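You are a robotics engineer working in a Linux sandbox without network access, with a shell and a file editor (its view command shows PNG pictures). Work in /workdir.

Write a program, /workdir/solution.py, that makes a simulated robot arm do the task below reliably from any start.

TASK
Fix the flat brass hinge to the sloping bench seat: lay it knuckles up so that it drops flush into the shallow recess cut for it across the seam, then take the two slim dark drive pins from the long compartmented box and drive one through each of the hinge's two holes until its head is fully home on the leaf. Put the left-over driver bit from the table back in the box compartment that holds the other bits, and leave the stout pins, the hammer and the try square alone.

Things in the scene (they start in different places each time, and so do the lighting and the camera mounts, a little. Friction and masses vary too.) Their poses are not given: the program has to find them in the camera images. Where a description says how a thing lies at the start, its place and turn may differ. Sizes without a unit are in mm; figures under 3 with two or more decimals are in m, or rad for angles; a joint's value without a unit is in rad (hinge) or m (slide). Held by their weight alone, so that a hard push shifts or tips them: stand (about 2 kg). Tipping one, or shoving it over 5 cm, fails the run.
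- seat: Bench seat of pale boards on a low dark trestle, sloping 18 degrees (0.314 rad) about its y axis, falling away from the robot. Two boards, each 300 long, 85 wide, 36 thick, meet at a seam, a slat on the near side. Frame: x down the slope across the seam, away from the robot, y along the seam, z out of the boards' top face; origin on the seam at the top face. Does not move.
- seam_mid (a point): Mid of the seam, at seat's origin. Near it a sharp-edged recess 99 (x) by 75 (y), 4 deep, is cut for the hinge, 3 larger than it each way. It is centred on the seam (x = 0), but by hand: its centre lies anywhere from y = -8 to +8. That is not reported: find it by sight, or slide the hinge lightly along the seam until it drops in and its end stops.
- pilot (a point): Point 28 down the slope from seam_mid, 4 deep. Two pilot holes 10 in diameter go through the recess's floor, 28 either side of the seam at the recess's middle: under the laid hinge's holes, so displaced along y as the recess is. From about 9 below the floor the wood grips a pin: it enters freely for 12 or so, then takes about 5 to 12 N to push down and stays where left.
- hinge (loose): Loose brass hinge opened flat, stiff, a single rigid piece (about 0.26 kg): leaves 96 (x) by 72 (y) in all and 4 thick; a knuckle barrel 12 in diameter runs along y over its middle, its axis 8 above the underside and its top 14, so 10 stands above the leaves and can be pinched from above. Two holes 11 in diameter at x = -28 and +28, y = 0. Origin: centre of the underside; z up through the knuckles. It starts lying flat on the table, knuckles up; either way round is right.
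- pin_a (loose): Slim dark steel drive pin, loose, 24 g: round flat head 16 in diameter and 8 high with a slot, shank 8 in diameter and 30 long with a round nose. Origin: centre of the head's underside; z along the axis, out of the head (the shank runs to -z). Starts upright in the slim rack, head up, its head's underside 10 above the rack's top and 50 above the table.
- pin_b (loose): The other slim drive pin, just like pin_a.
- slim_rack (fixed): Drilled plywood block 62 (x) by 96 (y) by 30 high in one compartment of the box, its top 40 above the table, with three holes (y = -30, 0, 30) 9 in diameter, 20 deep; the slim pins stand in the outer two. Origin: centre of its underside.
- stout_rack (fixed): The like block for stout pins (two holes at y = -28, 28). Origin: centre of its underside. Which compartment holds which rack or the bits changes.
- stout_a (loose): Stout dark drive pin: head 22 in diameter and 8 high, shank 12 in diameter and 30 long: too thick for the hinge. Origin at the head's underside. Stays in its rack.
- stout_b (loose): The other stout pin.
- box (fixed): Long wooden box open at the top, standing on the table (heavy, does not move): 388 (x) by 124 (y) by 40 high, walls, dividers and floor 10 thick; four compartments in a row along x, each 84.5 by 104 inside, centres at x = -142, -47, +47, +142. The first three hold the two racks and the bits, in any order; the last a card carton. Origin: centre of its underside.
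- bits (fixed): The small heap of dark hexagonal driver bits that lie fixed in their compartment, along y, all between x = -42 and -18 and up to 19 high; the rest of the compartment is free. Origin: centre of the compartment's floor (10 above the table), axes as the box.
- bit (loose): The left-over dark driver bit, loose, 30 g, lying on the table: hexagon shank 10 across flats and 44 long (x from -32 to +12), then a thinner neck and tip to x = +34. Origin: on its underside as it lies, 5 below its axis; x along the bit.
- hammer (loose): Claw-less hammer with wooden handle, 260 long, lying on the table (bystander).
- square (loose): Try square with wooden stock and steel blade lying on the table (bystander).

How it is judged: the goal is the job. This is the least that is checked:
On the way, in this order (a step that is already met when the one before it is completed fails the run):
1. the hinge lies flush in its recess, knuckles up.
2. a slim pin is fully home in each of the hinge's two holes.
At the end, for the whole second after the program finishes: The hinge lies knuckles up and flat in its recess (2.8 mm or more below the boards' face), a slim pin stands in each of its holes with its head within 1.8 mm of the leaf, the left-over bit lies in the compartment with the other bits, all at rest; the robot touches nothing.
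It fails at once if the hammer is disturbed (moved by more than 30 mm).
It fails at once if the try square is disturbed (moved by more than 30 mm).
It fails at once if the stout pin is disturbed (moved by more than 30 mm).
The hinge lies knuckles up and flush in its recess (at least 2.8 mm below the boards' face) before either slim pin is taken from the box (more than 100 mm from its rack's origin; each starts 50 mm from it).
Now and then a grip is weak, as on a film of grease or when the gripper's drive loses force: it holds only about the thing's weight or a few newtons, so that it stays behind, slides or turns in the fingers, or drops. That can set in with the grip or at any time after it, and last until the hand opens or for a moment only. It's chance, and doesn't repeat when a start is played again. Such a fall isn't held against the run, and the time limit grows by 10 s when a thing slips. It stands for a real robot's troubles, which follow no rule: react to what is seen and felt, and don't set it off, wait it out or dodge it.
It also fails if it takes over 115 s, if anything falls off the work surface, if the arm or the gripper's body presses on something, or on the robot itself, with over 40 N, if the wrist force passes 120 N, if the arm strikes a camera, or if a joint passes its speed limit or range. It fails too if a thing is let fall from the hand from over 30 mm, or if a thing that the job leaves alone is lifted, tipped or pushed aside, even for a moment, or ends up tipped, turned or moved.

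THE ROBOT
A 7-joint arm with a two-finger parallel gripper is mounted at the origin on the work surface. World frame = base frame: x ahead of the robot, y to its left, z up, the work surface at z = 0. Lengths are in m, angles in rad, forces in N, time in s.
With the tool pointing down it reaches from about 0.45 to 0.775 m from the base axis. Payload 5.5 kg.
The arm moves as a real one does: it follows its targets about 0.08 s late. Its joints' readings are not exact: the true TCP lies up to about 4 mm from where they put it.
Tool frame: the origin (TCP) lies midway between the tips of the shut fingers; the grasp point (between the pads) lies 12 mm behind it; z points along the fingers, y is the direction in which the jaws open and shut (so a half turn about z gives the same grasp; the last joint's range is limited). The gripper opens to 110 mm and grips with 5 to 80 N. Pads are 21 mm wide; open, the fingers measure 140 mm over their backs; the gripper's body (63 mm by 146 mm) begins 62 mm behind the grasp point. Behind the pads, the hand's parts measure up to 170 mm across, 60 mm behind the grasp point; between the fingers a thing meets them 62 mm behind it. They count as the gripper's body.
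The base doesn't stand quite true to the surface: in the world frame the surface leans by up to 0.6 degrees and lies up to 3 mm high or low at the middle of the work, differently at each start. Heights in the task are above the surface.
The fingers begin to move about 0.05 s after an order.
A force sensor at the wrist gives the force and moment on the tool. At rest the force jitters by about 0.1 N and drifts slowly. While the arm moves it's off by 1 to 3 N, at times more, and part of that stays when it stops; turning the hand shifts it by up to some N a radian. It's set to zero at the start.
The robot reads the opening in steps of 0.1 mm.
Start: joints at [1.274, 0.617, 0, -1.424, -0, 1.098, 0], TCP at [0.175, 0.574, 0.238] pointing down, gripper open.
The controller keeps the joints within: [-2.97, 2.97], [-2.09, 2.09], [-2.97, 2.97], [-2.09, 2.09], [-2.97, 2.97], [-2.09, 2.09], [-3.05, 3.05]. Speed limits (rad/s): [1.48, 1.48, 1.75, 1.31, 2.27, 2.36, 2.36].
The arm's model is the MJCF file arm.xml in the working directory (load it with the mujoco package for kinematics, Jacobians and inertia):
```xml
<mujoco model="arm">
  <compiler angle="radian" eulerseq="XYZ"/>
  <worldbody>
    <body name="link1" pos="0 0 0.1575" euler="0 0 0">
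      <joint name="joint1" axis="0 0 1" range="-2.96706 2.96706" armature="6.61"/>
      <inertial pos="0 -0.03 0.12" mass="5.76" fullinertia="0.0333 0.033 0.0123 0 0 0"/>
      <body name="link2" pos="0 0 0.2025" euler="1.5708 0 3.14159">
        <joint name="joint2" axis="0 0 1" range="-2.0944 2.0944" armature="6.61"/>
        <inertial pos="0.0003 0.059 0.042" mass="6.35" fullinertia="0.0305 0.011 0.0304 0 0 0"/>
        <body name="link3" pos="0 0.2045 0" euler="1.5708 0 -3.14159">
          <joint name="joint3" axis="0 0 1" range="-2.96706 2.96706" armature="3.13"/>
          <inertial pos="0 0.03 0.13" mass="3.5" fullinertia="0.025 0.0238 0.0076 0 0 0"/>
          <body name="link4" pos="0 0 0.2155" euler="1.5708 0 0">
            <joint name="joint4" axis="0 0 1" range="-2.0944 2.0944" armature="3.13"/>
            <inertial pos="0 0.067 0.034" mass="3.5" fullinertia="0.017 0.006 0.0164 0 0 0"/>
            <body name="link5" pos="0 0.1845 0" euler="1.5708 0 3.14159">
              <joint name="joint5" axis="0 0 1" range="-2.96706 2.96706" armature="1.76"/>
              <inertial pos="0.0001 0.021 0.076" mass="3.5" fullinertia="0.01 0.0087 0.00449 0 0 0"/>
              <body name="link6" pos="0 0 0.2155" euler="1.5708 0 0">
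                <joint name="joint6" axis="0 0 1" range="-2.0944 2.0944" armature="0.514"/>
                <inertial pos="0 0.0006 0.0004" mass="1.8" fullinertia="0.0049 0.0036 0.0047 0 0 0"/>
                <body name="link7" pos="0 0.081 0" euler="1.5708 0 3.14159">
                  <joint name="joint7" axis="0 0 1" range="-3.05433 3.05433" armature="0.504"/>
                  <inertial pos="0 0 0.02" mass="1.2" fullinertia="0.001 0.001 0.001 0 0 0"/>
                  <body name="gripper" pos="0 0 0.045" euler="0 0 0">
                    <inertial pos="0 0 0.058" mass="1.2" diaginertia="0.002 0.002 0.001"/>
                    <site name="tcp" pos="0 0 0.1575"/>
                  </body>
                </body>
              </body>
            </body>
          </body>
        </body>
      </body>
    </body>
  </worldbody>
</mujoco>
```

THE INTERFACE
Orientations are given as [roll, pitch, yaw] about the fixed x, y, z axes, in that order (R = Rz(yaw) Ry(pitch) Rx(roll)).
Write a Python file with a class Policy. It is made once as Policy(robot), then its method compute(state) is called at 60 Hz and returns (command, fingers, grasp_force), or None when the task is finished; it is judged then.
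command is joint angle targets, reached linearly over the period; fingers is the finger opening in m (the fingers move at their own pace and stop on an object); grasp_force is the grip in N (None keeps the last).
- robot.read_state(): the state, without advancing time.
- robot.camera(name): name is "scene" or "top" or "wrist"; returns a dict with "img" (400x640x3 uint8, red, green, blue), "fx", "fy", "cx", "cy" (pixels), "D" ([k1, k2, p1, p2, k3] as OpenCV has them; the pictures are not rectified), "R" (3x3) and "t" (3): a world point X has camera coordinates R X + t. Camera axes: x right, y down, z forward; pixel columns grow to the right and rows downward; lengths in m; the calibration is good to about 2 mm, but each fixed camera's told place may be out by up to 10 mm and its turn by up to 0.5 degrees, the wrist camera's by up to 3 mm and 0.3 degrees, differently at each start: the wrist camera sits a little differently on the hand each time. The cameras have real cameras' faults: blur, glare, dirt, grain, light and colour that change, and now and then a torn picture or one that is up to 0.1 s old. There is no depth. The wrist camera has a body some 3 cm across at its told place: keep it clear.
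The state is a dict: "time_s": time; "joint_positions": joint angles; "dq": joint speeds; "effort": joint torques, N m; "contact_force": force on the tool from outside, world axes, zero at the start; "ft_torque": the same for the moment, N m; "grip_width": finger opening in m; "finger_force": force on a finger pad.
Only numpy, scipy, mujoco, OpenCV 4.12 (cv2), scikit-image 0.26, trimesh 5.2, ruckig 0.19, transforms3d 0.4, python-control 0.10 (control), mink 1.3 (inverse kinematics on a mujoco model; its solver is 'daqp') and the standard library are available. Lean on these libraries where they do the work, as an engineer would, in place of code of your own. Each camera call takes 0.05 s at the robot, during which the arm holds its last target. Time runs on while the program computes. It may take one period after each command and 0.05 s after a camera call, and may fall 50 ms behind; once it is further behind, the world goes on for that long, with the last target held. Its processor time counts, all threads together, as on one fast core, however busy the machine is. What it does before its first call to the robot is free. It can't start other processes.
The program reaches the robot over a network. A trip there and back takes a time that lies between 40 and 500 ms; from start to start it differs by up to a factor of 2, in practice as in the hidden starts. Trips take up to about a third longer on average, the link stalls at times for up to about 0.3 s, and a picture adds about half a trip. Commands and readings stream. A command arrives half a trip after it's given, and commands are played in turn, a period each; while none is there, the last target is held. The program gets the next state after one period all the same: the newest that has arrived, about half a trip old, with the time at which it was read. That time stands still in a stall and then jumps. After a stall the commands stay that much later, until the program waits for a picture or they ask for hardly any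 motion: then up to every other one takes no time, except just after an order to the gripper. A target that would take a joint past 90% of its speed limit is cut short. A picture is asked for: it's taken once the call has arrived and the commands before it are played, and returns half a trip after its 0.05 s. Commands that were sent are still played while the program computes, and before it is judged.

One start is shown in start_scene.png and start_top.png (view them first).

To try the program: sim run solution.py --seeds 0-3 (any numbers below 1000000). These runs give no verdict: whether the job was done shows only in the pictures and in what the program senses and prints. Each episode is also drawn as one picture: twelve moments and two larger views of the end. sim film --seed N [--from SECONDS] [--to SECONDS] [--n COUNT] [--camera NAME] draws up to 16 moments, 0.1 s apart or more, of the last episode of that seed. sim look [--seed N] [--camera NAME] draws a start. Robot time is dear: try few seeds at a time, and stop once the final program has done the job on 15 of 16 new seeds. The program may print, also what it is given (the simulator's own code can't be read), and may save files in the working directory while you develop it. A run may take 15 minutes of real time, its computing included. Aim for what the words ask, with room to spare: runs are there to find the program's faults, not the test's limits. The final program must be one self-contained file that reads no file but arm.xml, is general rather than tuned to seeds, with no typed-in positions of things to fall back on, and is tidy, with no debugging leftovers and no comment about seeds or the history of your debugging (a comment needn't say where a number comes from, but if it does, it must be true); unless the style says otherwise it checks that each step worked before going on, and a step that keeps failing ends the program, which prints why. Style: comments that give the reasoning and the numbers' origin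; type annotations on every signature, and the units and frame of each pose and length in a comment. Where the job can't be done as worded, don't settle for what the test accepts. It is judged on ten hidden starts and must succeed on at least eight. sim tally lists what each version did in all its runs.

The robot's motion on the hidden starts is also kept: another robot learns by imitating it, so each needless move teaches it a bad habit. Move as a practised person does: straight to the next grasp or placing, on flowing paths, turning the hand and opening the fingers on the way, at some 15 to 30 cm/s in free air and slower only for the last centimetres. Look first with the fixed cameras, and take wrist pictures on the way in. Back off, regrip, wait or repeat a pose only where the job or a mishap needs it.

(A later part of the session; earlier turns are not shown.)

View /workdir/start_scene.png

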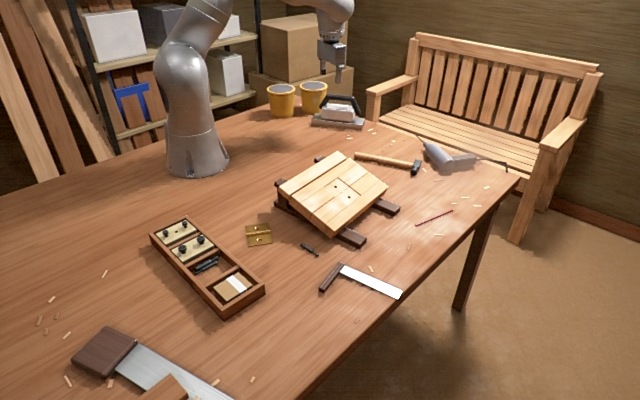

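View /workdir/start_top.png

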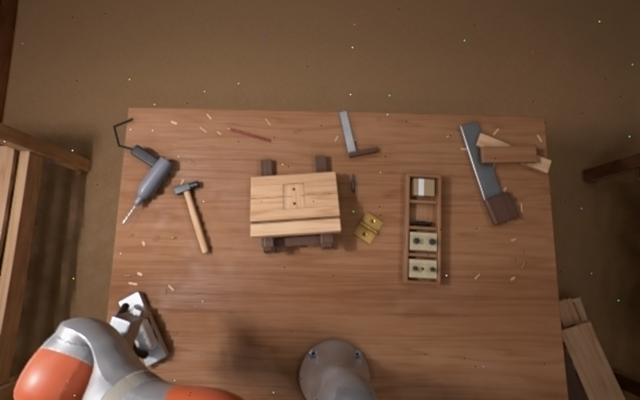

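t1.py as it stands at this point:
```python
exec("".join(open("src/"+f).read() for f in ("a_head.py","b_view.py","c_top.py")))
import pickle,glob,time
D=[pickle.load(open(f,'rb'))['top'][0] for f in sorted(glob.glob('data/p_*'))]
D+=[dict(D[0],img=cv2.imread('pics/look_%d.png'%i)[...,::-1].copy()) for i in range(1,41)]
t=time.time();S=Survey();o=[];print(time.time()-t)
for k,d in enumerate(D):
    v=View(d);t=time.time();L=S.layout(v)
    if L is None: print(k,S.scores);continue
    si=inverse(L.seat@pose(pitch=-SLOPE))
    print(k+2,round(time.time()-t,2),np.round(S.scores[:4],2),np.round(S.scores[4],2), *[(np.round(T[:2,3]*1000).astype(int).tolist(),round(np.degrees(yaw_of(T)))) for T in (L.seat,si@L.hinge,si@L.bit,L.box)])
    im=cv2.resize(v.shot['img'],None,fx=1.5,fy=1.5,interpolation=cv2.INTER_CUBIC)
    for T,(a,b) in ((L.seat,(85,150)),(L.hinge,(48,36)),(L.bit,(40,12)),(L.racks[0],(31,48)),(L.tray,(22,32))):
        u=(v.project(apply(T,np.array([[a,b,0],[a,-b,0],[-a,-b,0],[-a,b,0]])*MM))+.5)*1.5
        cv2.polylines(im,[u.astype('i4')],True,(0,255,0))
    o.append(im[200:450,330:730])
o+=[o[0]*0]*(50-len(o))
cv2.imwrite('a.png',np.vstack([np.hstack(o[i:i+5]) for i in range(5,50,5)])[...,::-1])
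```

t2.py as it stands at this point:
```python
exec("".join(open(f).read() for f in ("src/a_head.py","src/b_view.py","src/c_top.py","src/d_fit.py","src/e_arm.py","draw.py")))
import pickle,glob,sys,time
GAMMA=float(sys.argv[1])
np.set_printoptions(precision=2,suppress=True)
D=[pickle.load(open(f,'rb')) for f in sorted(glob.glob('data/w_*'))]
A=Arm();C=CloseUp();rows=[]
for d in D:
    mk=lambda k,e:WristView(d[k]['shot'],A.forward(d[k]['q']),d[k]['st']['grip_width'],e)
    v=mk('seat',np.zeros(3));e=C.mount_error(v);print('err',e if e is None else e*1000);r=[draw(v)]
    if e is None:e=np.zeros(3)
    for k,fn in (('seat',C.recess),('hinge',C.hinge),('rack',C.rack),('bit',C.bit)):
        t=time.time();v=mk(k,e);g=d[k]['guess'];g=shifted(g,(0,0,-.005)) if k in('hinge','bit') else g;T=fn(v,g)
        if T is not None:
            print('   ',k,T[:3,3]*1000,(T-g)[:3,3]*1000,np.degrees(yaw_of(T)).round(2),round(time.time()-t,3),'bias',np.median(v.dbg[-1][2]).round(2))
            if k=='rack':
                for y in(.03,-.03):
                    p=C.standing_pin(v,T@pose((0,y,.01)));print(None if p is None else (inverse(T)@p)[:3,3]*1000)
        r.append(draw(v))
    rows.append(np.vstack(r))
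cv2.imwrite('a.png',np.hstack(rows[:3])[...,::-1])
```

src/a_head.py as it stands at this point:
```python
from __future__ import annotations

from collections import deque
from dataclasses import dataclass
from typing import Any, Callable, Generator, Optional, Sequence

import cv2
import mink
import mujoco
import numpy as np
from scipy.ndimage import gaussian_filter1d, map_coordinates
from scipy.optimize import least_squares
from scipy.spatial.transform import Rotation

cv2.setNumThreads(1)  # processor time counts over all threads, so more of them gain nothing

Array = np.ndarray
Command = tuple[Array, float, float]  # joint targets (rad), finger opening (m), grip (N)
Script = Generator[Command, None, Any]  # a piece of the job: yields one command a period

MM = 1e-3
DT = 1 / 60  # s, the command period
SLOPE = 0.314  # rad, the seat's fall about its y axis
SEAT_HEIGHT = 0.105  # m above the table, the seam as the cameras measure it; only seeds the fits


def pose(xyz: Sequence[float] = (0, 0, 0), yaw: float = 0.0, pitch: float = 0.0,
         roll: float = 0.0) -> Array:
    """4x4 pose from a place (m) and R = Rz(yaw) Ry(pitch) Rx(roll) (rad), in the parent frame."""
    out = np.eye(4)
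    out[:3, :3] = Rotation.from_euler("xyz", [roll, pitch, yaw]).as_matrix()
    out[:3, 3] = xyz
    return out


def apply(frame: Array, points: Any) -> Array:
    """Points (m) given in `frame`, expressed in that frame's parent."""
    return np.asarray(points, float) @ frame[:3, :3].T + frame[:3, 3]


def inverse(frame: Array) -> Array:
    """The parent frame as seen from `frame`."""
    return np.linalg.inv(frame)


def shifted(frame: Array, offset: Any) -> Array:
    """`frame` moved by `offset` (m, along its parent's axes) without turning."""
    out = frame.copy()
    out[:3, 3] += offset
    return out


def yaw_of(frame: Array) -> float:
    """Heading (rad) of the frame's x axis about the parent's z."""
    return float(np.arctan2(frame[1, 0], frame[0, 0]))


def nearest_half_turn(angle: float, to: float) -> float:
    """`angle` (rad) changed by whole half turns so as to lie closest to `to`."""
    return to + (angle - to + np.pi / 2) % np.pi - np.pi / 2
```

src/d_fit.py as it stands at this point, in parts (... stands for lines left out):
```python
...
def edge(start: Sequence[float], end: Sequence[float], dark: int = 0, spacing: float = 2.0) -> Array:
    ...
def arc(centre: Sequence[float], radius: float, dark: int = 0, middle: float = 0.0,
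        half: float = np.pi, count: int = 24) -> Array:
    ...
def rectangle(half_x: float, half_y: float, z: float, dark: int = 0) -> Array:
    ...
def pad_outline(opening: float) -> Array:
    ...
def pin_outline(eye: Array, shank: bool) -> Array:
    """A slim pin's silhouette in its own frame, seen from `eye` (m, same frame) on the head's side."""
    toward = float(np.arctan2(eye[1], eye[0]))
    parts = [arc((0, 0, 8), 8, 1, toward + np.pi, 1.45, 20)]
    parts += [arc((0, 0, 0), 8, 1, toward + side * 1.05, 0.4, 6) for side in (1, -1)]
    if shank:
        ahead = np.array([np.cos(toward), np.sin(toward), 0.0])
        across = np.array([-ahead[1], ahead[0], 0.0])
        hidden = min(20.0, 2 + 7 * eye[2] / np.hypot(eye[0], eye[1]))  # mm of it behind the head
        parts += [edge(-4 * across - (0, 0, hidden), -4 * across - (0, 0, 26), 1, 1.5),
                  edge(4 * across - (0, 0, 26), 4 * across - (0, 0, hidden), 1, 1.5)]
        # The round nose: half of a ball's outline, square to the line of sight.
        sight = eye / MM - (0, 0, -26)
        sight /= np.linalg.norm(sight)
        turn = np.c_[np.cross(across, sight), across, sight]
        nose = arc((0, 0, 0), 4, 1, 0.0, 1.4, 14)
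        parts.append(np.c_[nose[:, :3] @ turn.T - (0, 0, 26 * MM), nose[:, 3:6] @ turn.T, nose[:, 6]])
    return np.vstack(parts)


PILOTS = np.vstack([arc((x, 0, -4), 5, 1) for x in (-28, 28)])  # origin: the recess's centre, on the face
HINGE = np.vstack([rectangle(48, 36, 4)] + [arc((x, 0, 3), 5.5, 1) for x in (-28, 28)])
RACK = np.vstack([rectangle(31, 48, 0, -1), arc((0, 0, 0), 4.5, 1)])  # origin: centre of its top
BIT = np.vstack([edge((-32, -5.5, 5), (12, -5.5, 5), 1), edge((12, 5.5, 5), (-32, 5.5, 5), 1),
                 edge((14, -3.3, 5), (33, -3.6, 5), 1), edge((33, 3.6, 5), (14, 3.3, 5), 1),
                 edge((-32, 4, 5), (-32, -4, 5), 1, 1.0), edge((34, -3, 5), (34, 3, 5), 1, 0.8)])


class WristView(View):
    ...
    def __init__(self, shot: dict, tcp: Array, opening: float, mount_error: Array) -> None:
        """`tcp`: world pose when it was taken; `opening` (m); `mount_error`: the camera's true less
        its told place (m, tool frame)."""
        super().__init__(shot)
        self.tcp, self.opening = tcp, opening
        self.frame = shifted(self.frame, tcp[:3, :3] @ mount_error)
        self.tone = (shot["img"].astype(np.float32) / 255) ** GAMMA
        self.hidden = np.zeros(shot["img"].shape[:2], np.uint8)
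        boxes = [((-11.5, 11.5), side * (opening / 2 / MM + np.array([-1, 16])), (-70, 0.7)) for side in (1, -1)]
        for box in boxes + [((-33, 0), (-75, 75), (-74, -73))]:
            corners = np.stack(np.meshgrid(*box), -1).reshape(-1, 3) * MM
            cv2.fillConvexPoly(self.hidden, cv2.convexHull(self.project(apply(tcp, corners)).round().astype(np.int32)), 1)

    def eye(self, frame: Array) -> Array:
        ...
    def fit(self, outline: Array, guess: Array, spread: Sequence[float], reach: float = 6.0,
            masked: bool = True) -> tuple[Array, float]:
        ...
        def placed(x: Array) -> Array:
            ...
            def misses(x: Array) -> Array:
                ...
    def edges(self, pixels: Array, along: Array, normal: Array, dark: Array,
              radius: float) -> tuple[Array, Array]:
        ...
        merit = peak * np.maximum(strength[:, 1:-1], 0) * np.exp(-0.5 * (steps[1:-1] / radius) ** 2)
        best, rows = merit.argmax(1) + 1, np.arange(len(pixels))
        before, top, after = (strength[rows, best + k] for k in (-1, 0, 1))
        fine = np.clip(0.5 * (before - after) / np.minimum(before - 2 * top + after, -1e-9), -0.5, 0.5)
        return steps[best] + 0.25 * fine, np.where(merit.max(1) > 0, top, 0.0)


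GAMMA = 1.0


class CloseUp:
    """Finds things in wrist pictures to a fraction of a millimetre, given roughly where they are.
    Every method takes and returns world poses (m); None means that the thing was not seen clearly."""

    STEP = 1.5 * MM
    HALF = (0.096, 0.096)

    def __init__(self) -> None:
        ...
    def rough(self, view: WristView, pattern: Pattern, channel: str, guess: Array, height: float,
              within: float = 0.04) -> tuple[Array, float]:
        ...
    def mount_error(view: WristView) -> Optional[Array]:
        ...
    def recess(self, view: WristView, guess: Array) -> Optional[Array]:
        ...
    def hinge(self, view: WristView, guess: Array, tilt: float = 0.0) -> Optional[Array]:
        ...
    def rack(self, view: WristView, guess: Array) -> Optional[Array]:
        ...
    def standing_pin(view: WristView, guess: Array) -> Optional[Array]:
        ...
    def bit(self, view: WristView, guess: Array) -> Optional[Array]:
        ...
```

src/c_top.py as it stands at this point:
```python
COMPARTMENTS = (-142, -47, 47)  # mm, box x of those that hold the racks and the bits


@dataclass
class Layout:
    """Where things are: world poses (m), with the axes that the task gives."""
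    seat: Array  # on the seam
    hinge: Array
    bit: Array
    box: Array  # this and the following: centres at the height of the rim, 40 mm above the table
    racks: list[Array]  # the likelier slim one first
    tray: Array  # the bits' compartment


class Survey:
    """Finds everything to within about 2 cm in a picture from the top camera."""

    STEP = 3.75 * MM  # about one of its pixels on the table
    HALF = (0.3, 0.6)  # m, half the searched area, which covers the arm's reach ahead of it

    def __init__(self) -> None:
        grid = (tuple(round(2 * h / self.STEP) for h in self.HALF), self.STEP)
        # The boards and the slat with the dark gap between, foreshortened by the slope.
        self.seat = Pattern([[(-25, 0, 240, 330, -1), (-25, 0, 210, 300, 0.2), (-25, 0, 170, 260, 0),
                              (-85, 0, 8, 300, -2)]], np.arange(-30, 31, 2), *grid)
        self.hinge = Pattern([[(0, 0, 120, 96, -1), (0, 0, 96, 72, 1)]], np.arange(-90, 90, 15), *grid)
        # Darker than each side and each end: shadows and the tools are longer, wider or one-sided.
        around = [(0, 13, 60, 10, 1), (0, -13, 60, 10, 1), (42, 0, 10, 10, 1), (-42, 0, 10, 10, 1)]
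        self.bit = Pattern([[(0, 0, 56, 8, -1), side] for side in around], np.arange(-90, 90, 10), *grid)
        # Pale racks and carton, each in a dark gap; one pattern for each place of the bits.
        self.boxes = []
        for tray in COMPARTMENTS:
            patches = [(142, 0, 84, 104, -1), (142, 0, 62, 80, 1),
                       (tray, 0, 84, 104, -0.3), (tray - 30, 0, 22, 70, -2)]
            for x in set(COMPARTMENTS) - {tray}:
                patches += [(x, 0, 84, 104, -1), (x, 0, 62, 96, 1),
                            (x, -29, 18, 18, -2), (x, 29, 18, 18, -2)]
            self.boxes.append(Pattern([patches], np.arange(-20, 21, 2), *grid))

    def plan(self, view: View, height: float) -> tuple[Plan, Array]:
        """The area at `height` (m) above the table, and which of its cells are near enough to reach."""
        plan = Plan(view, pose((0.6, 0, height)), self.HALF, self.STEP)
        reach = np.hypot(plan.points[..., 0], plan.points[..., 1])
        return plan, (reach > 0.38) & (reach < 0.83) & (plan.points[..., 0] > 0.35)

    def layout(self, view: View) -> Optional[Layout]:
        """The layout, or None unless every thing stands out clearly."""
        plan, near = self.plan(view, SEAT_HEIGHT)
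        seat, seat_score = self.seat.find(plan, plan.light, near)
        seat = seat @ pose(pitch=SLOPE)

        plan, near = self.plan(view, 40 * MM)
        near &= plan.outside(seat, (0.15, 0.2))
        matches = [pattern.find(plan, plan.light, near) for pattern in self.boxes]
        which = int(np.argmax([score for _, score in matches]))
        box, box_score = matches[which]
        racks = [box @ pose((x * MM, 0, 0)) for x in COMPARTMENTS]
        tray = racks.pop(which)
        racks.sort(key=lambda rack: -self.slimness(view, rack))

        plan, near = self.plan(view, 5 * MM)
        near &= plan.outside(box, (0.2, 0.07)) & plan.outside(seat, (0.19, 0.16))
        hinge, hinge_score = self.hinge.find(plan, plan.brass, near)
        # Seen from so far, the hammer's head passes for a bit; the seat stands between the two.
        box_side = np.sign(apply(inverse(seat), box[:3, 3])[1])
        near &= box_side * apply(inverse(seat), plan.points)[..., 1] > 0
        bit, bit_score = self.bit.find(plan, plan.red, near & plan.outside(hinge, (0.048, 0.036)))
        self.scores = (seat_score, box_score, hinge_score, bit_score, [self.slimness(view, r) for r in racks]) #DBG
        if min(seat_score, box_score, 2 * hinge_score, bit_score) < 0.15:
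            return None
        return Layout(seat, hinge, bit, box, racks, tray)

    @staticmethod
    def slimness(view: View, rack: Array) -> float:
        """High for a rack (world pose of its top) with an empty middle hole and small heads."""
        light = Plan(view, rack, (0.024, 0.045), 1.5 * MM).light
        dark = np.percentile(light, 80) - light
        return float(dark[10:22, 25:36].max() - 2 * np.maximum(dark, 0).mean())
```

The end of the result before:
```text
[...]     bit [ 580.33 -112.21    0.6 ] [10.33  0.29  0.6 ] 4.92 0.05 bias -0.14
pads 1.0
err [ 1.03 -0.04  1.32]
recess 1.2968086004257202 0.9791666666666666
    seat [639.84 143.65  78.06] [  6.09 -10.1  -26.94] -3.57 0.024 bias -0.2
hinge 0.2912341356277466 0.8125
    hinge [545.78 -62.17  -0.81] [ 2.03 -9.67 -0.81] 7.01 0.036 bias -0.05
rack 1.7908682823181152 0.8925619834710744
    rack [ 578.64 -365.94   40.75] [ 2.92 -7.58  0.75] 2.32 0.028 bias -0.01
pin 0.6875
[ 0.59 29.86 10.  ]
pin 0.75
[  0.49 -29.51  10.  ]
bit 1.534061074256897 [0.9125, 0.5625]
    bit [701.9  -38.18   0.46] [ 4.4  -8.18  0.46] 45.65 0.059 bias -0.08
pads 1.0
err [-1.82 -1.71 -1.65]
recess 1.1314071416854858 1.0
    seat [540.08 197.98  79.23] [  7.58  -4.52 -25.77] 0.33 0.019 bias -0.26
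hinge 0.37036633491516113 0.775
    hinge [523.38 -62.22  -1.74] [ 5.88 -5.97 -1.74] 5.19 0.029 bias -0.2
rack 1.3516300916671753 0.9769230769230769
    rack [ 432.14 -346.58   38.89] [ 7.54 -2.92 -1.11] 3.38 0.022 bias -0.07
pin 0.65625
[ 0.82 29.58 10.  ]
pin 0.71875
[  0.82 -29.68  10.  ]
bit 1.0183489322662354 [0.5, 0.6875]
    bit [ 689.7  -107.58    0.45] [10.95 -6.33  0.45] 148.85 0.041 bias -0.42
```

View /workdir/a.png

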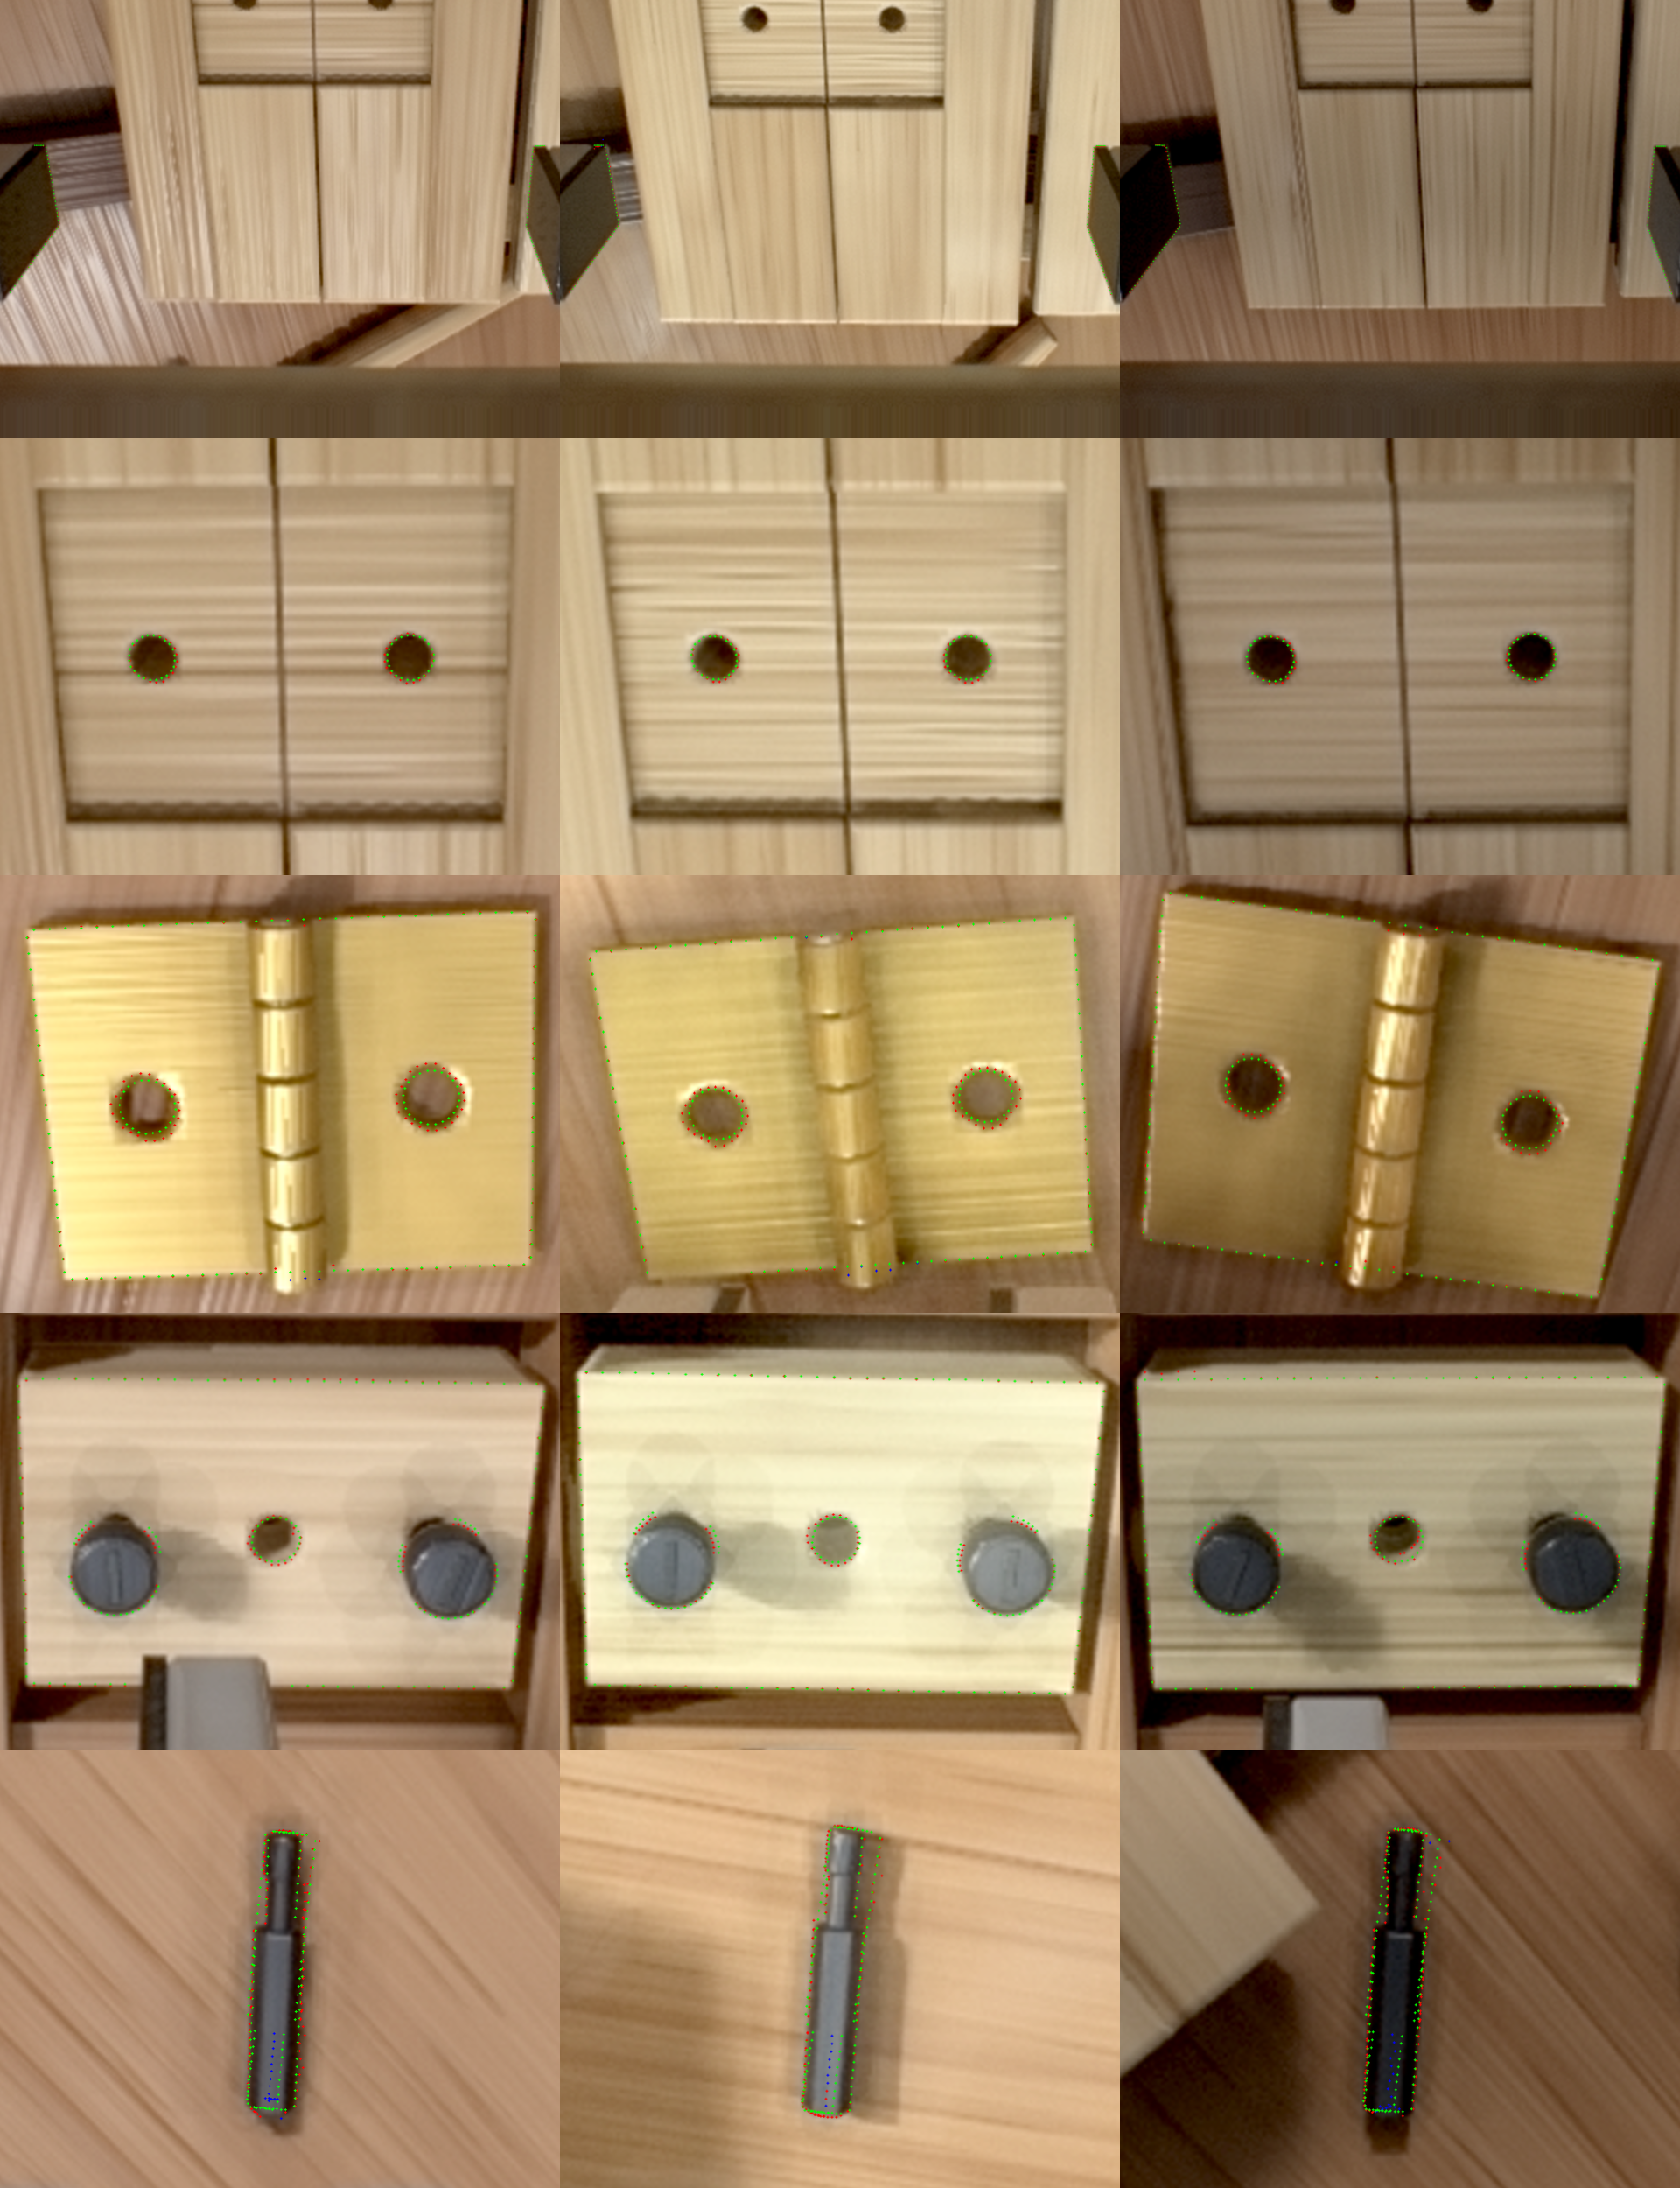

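```bash
cd /workdir; python - <<'E'
import re
def sub(f,a,b):
    s=open(f).read(); assert a in s,(f,a); open(f,'w').write(s.replace(a,b))
sub('src/a_head.py','SEAT_HEIGHT = 0.105  # m above the table, the seam as the cameras measure it; only seeds the fits','SEAT_HEIGHT = 0.080  # m, the seam above the table, as measured with the wrist camera')
f='src/d_fit.py'
sub(f,'GAMMA = 1.0\n\n\n','')
sub(f,'(shot["img"].astype(np.float32) / 255) ** GAMMA','shot["img"].astype(np.float32) / 255')
sub(f,'''HINGE = np.vstack([rectangle(48, 36, 4)] + [arc((x, 0, 3), 5.5, 1) for x in (-28, 28)])''','''# In the pictures the hinge's holes are countersunk to a radius of 6.4 mm.
HINGE = np.vstack([rectangle(48, 36, 4)] + [arc((x, 0, 4), 6.4, 1) for x in (-28, 28)])''')
sub(f,'''parts = [arc((0, 0, 8), 8, 1, toward + np.pi, 1.45, 20)]''','''parts = [arc((0, 0, 7.2), 7.9, 1, toward + np.pi, 1.45, 20)]  # just under the head's chamfer''')
sub(f,"arc((0, 0, 0), 8, 1, toward + side","arc((0, 0, 0.5), 7.9, 1, toward + side")
f='src/c_top.py'
sub(f,'''        # Darker than each''','''        self.rim = Pattern([[(0, 0, 112, 88, -1), (0, 0, 101, 77, 1), (0, 0, 91, 67, -0.3), (0, 0, 14, 72, 0.5)]],
                           np.arange(-90, 90, 5), *grid)
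        # Darker than each''')
sub(f,'''        # Seen from so far''','''        # Colour is too smeared to give the hinge's turn; its sharp outline does.
        outline = np.minimum(np.hypot(*np.gradient(plan.light)), 0.1)
        hinge, _ = self.rim.find(plan, outline, ~plan.outside(hinge, (0.02, 0.02)))
        # Seen from so far''')
sub(f,"return Layout(seat, hinge, bit,","sunk = (0, 0, -5 * MM)\n        return Layout(seat, shifted(hinge, sunk), shifted(bit, sunk),")
E
python t1.py | cut -c1-150 | awk 'NR%4==0'
```

View /workdir/a.png

```text
4 0.14 [0.71 0.82 0.19 0.41] [ 0.42 -0.14] ([577, 270], 2) ([-124, -341], -22) ([42, -410], -2) ([559, -319], 2)
8 0.17 [0.48 0.83 0.22 0.47] [ 0.08 -0.2 ] ([619, 214], 12) ([-136, -259], -42) ([9, -282], -72) ([532, -330], -2)
12 0.12 [0.67 0.9  0.19 0.54] [ 0.17 -0.43] ([630, 124], -4) ([-83, -213], 9) ([73, -179], 54) ([521, -394], 4)
16 0.12 [0.63 0.76 0.23 0.6 ] [ 0.11 -0.13] ([529, 143], 4) ([-65, -236], 26) ([12, -305], 26) ([495, -322], 4)
20 0.12 [0.51 0.69 0.21 0.31] [ 0.39 -0.01] ([510, 150], -2) ([-3, -248], 17) ([105, -221], 12) ([510, -345], 0)
24 0.12 [0.56 0.8  0.22 0.66] [ 0.31 -0.21] ([514, 188], 2) ([10, -259], 23) ([140, -301], -52) ([525, -300], 4)
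28 0.13 [0.5  0.8  0.21 0.5 ] [ 0.41 -0.05] ([559, 244], -10) ([21, -358], 40) ([114, -410], 70) ([559, -349], 4)
32 0.12 [0.4  0.6  0.19 0.45] [ 0.25 -0.26] ([536, 161], 4) ([-89, -355], -19) ([119, -230], 66) ([506, -394], 2)
36 0.11 [0.61 0.72 0.2  0.28] [ 0.47 -0.08] ([570, 195], 4) ([-103, -294], -29) ([63, -230], 6) ([495, -345], -2)
40 0.11 [0.45 0.63 0.22 0.48] [ 0.25 -0.33] ([596, 251], 6) ([-151, -361], -31) ([61, -312], -46) ([517, -360], 4)
44 0.12 [0.46 0.64 0.16 0.52] [ 0.44 -0.17] ([577, 195], -8) ([-60, -274], 23) ([73, -278], -22) ([499, -379], 2)
48 0.12 [0.42 0.78 0.18 0.38] [ 0.5  -0.11] ([529, 150], 2) ([-43, -370], -37) ([101, -326], -12) ([559, -379], -2)
```

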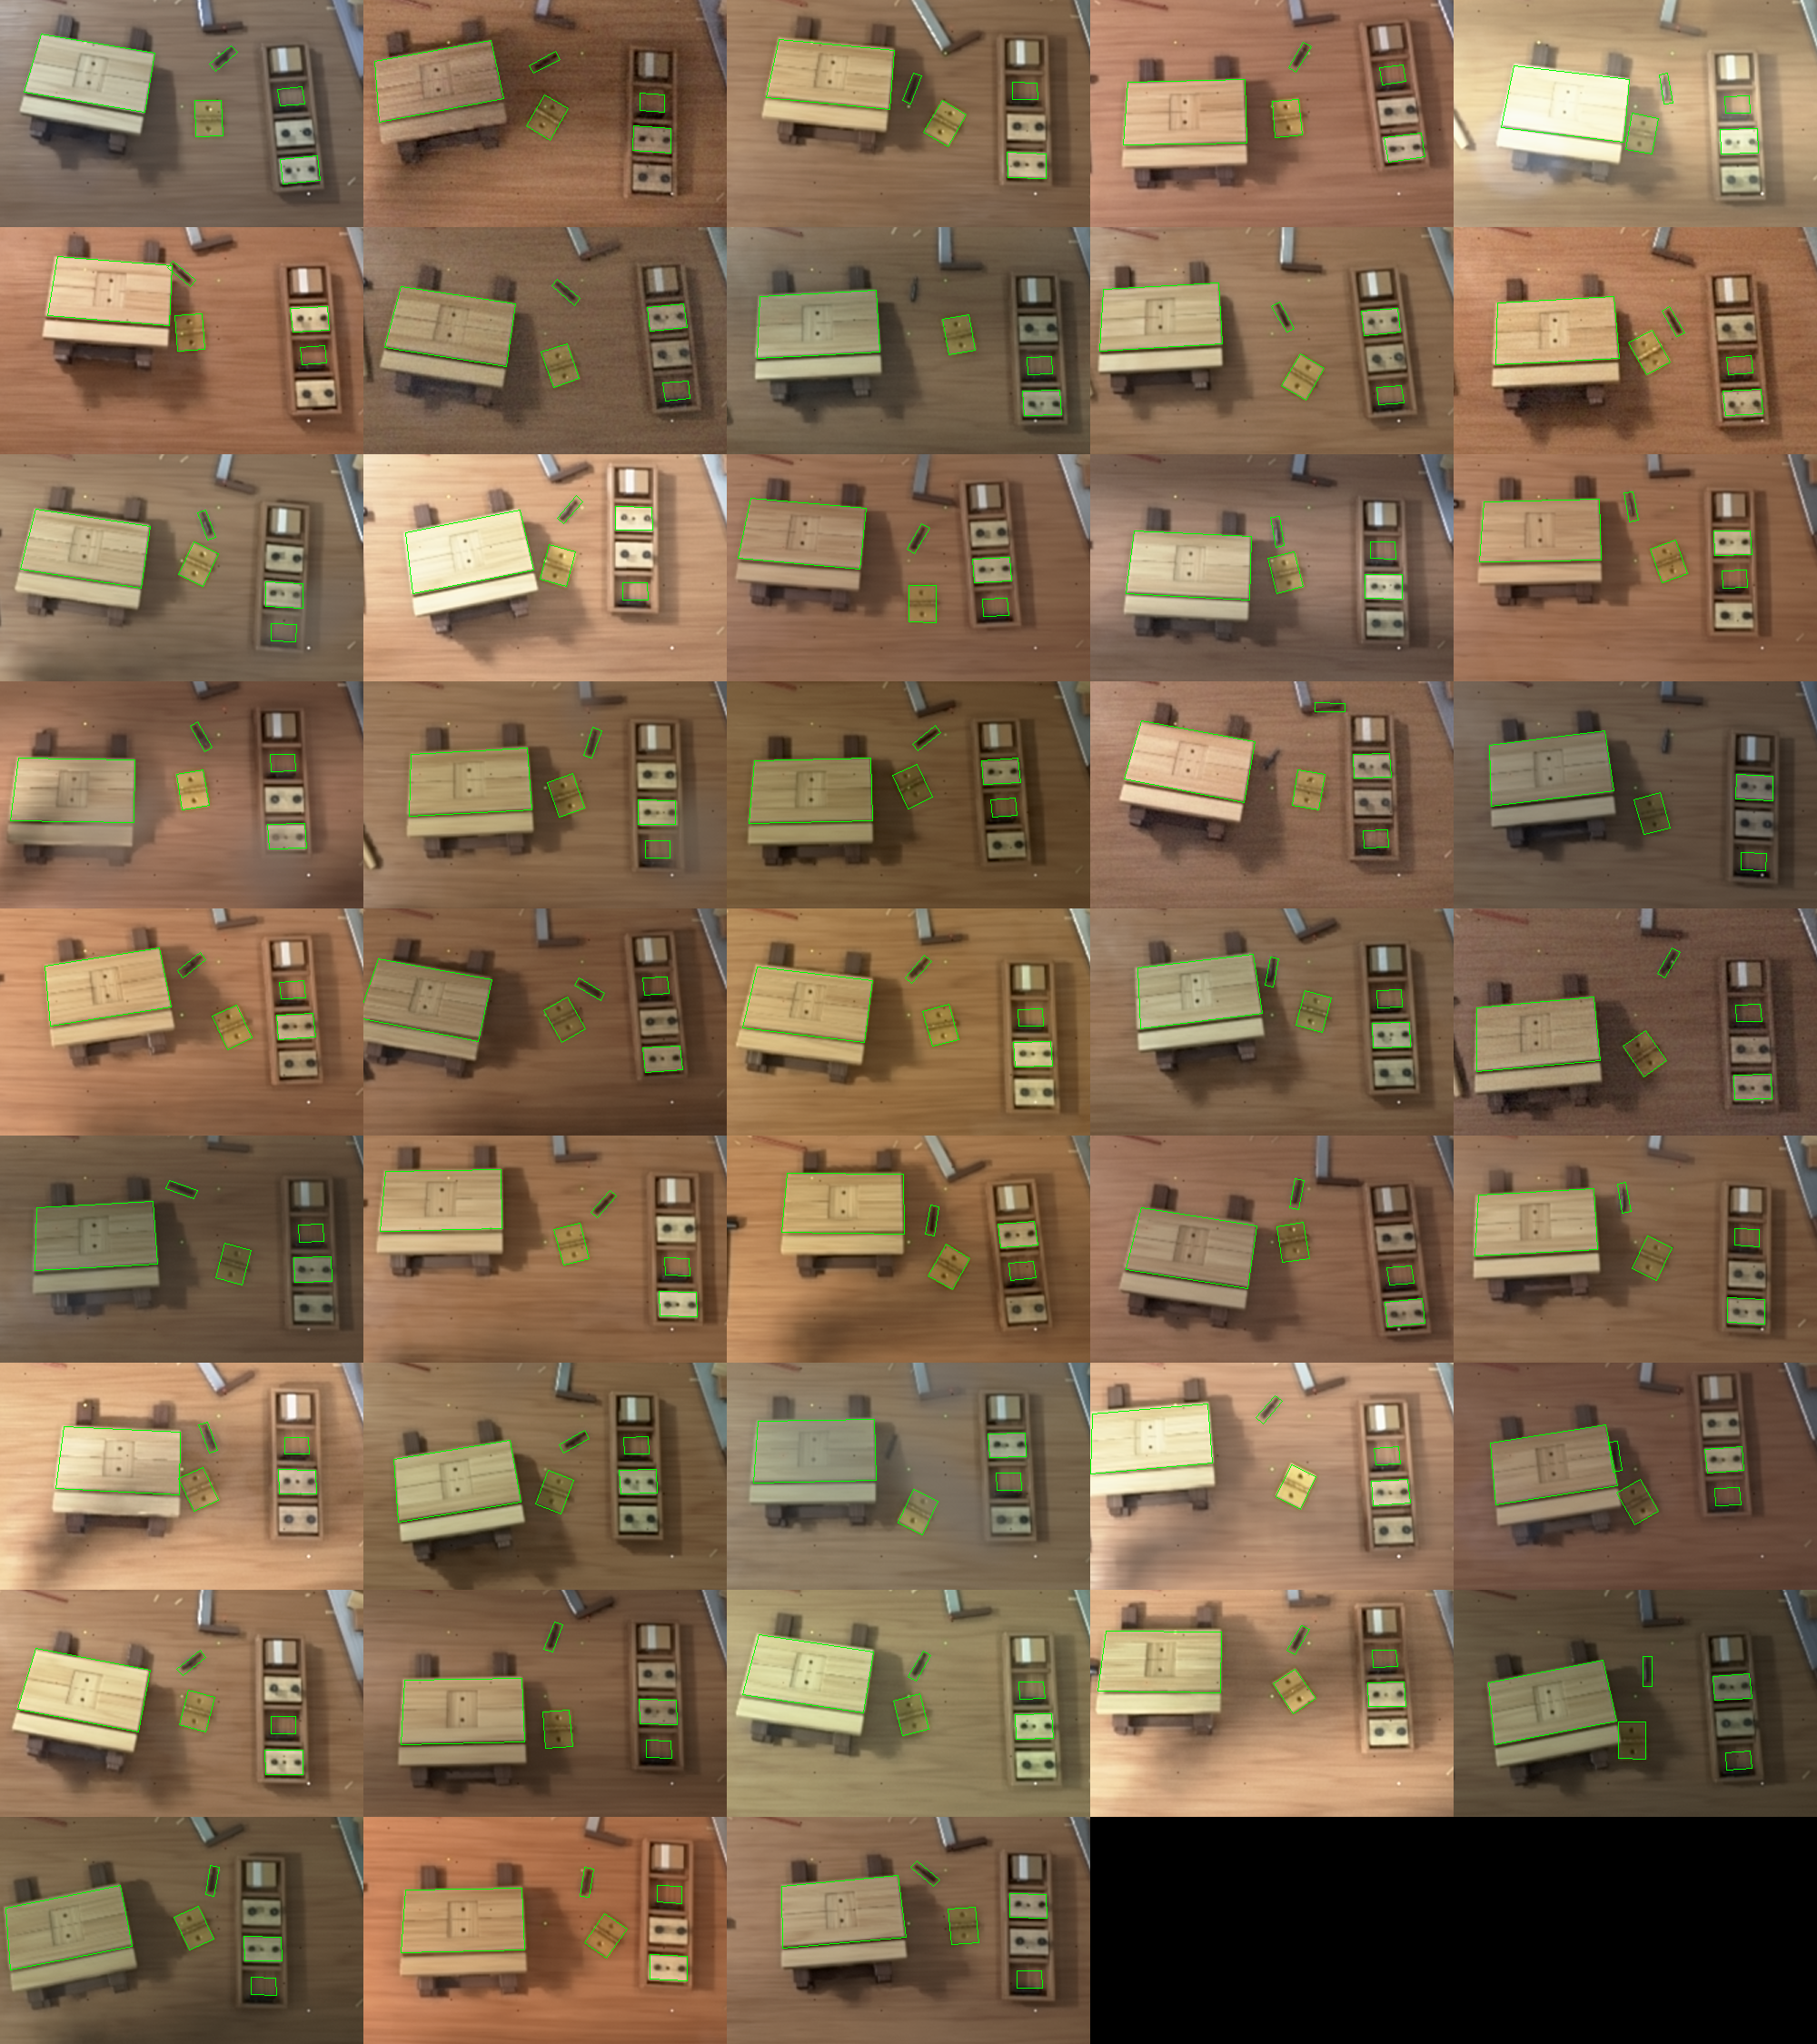

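```bash
cd /workdir; for s in 41 14 24 25 39; do sim look --seed $s --camera scene; done; python - <<'E'
import cv2,numpy as np,glob,os
sc=sorted(glob.glob('pics/look_*'),key=os.path.getmtime)[-5:]
r=[np.hstack([cv2.resize(cv2.imread('pics/look_%d.png'%(s-9))[110:270,260:560],None,fx=2.5,fy=2.5,interpolation=cv2.INTER_CUBIC),cv2.resize(cv2.imread(f)[160:320,150:450],None,fx=2.5,fy=2.5,interpolation=cv2.INTER_CUBIC)]) for s,f in zip((41,14,24,25,39),sc)]
cv2.imwrite('a.png',np.vstack(r))
E
python t1.py | grep -E "^(41|14|24|25|39) "
```

```bash
cd /workdir; python - <<'E'
import cv2,numpy as np,glob,os
sc=sorted(glob.glob('pics/look_*'),key=os.path.getmtime)[-5:]
r=[np.hstack([cv2.resize(cv2.imread('pics/look_%d.png'%(s-9))[110:270,260:560],None,fx=2.5,fy=2.5,interpolation=cv2.INTER_CUBIC),cv2.resize(cv2.imread(f)[160:320,150:450],None,fx=2.5,fy=2.5,interpolation=cv2.INTER_CUBIC)]) for s,f in zip((41,14,24,25,39),sc)]
cv2.imwrite('b.png',np.vstack(r))
E
```

View /workdir/b.png

```text
picture: /workdir/pics/look_41.png
picture: /workdir/pics/look_42.png
picture: /workdir/pics/look_43.png
picture: /workdir/pics/look_44.png
picture: /workdir/pics/look_45.png
14 0.11 [0.59 0.72 0.19 0.33] [ 0.17 -0.12] ([544, 173], 4) ([-41, -366], 6) ([-38, -764], 6) ([495, -394], 2)
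24 0.12 [0.56 0.8  0.22 0.66] [ 0.31 -0.21] ([514, 188], 2) ([10, -259], 23) ([140, -301], -52) ([525, -300], 4)
25 0.12 [0.62 0.73 0.2  0.29] [ 0.23 -0.11] ([589, 150], -10) ([-9, -314], 0) ([223, -334], -80) ([540, -319], 2)
39 0.11 [0.34 0.63 0.15 0.26] [ 0.24 -0.08] ([566, 180], 2) ([-159, -261], -27) ([-49, -764], 28) ([544, -315], 2)
41 0.11 [0.51 0.72 0.16 0.31] [ 0.27 -0.15] ([532, 154], 10) ([-127, -202], 20) ([2, -164], 0) ([600, -285], 4)
```

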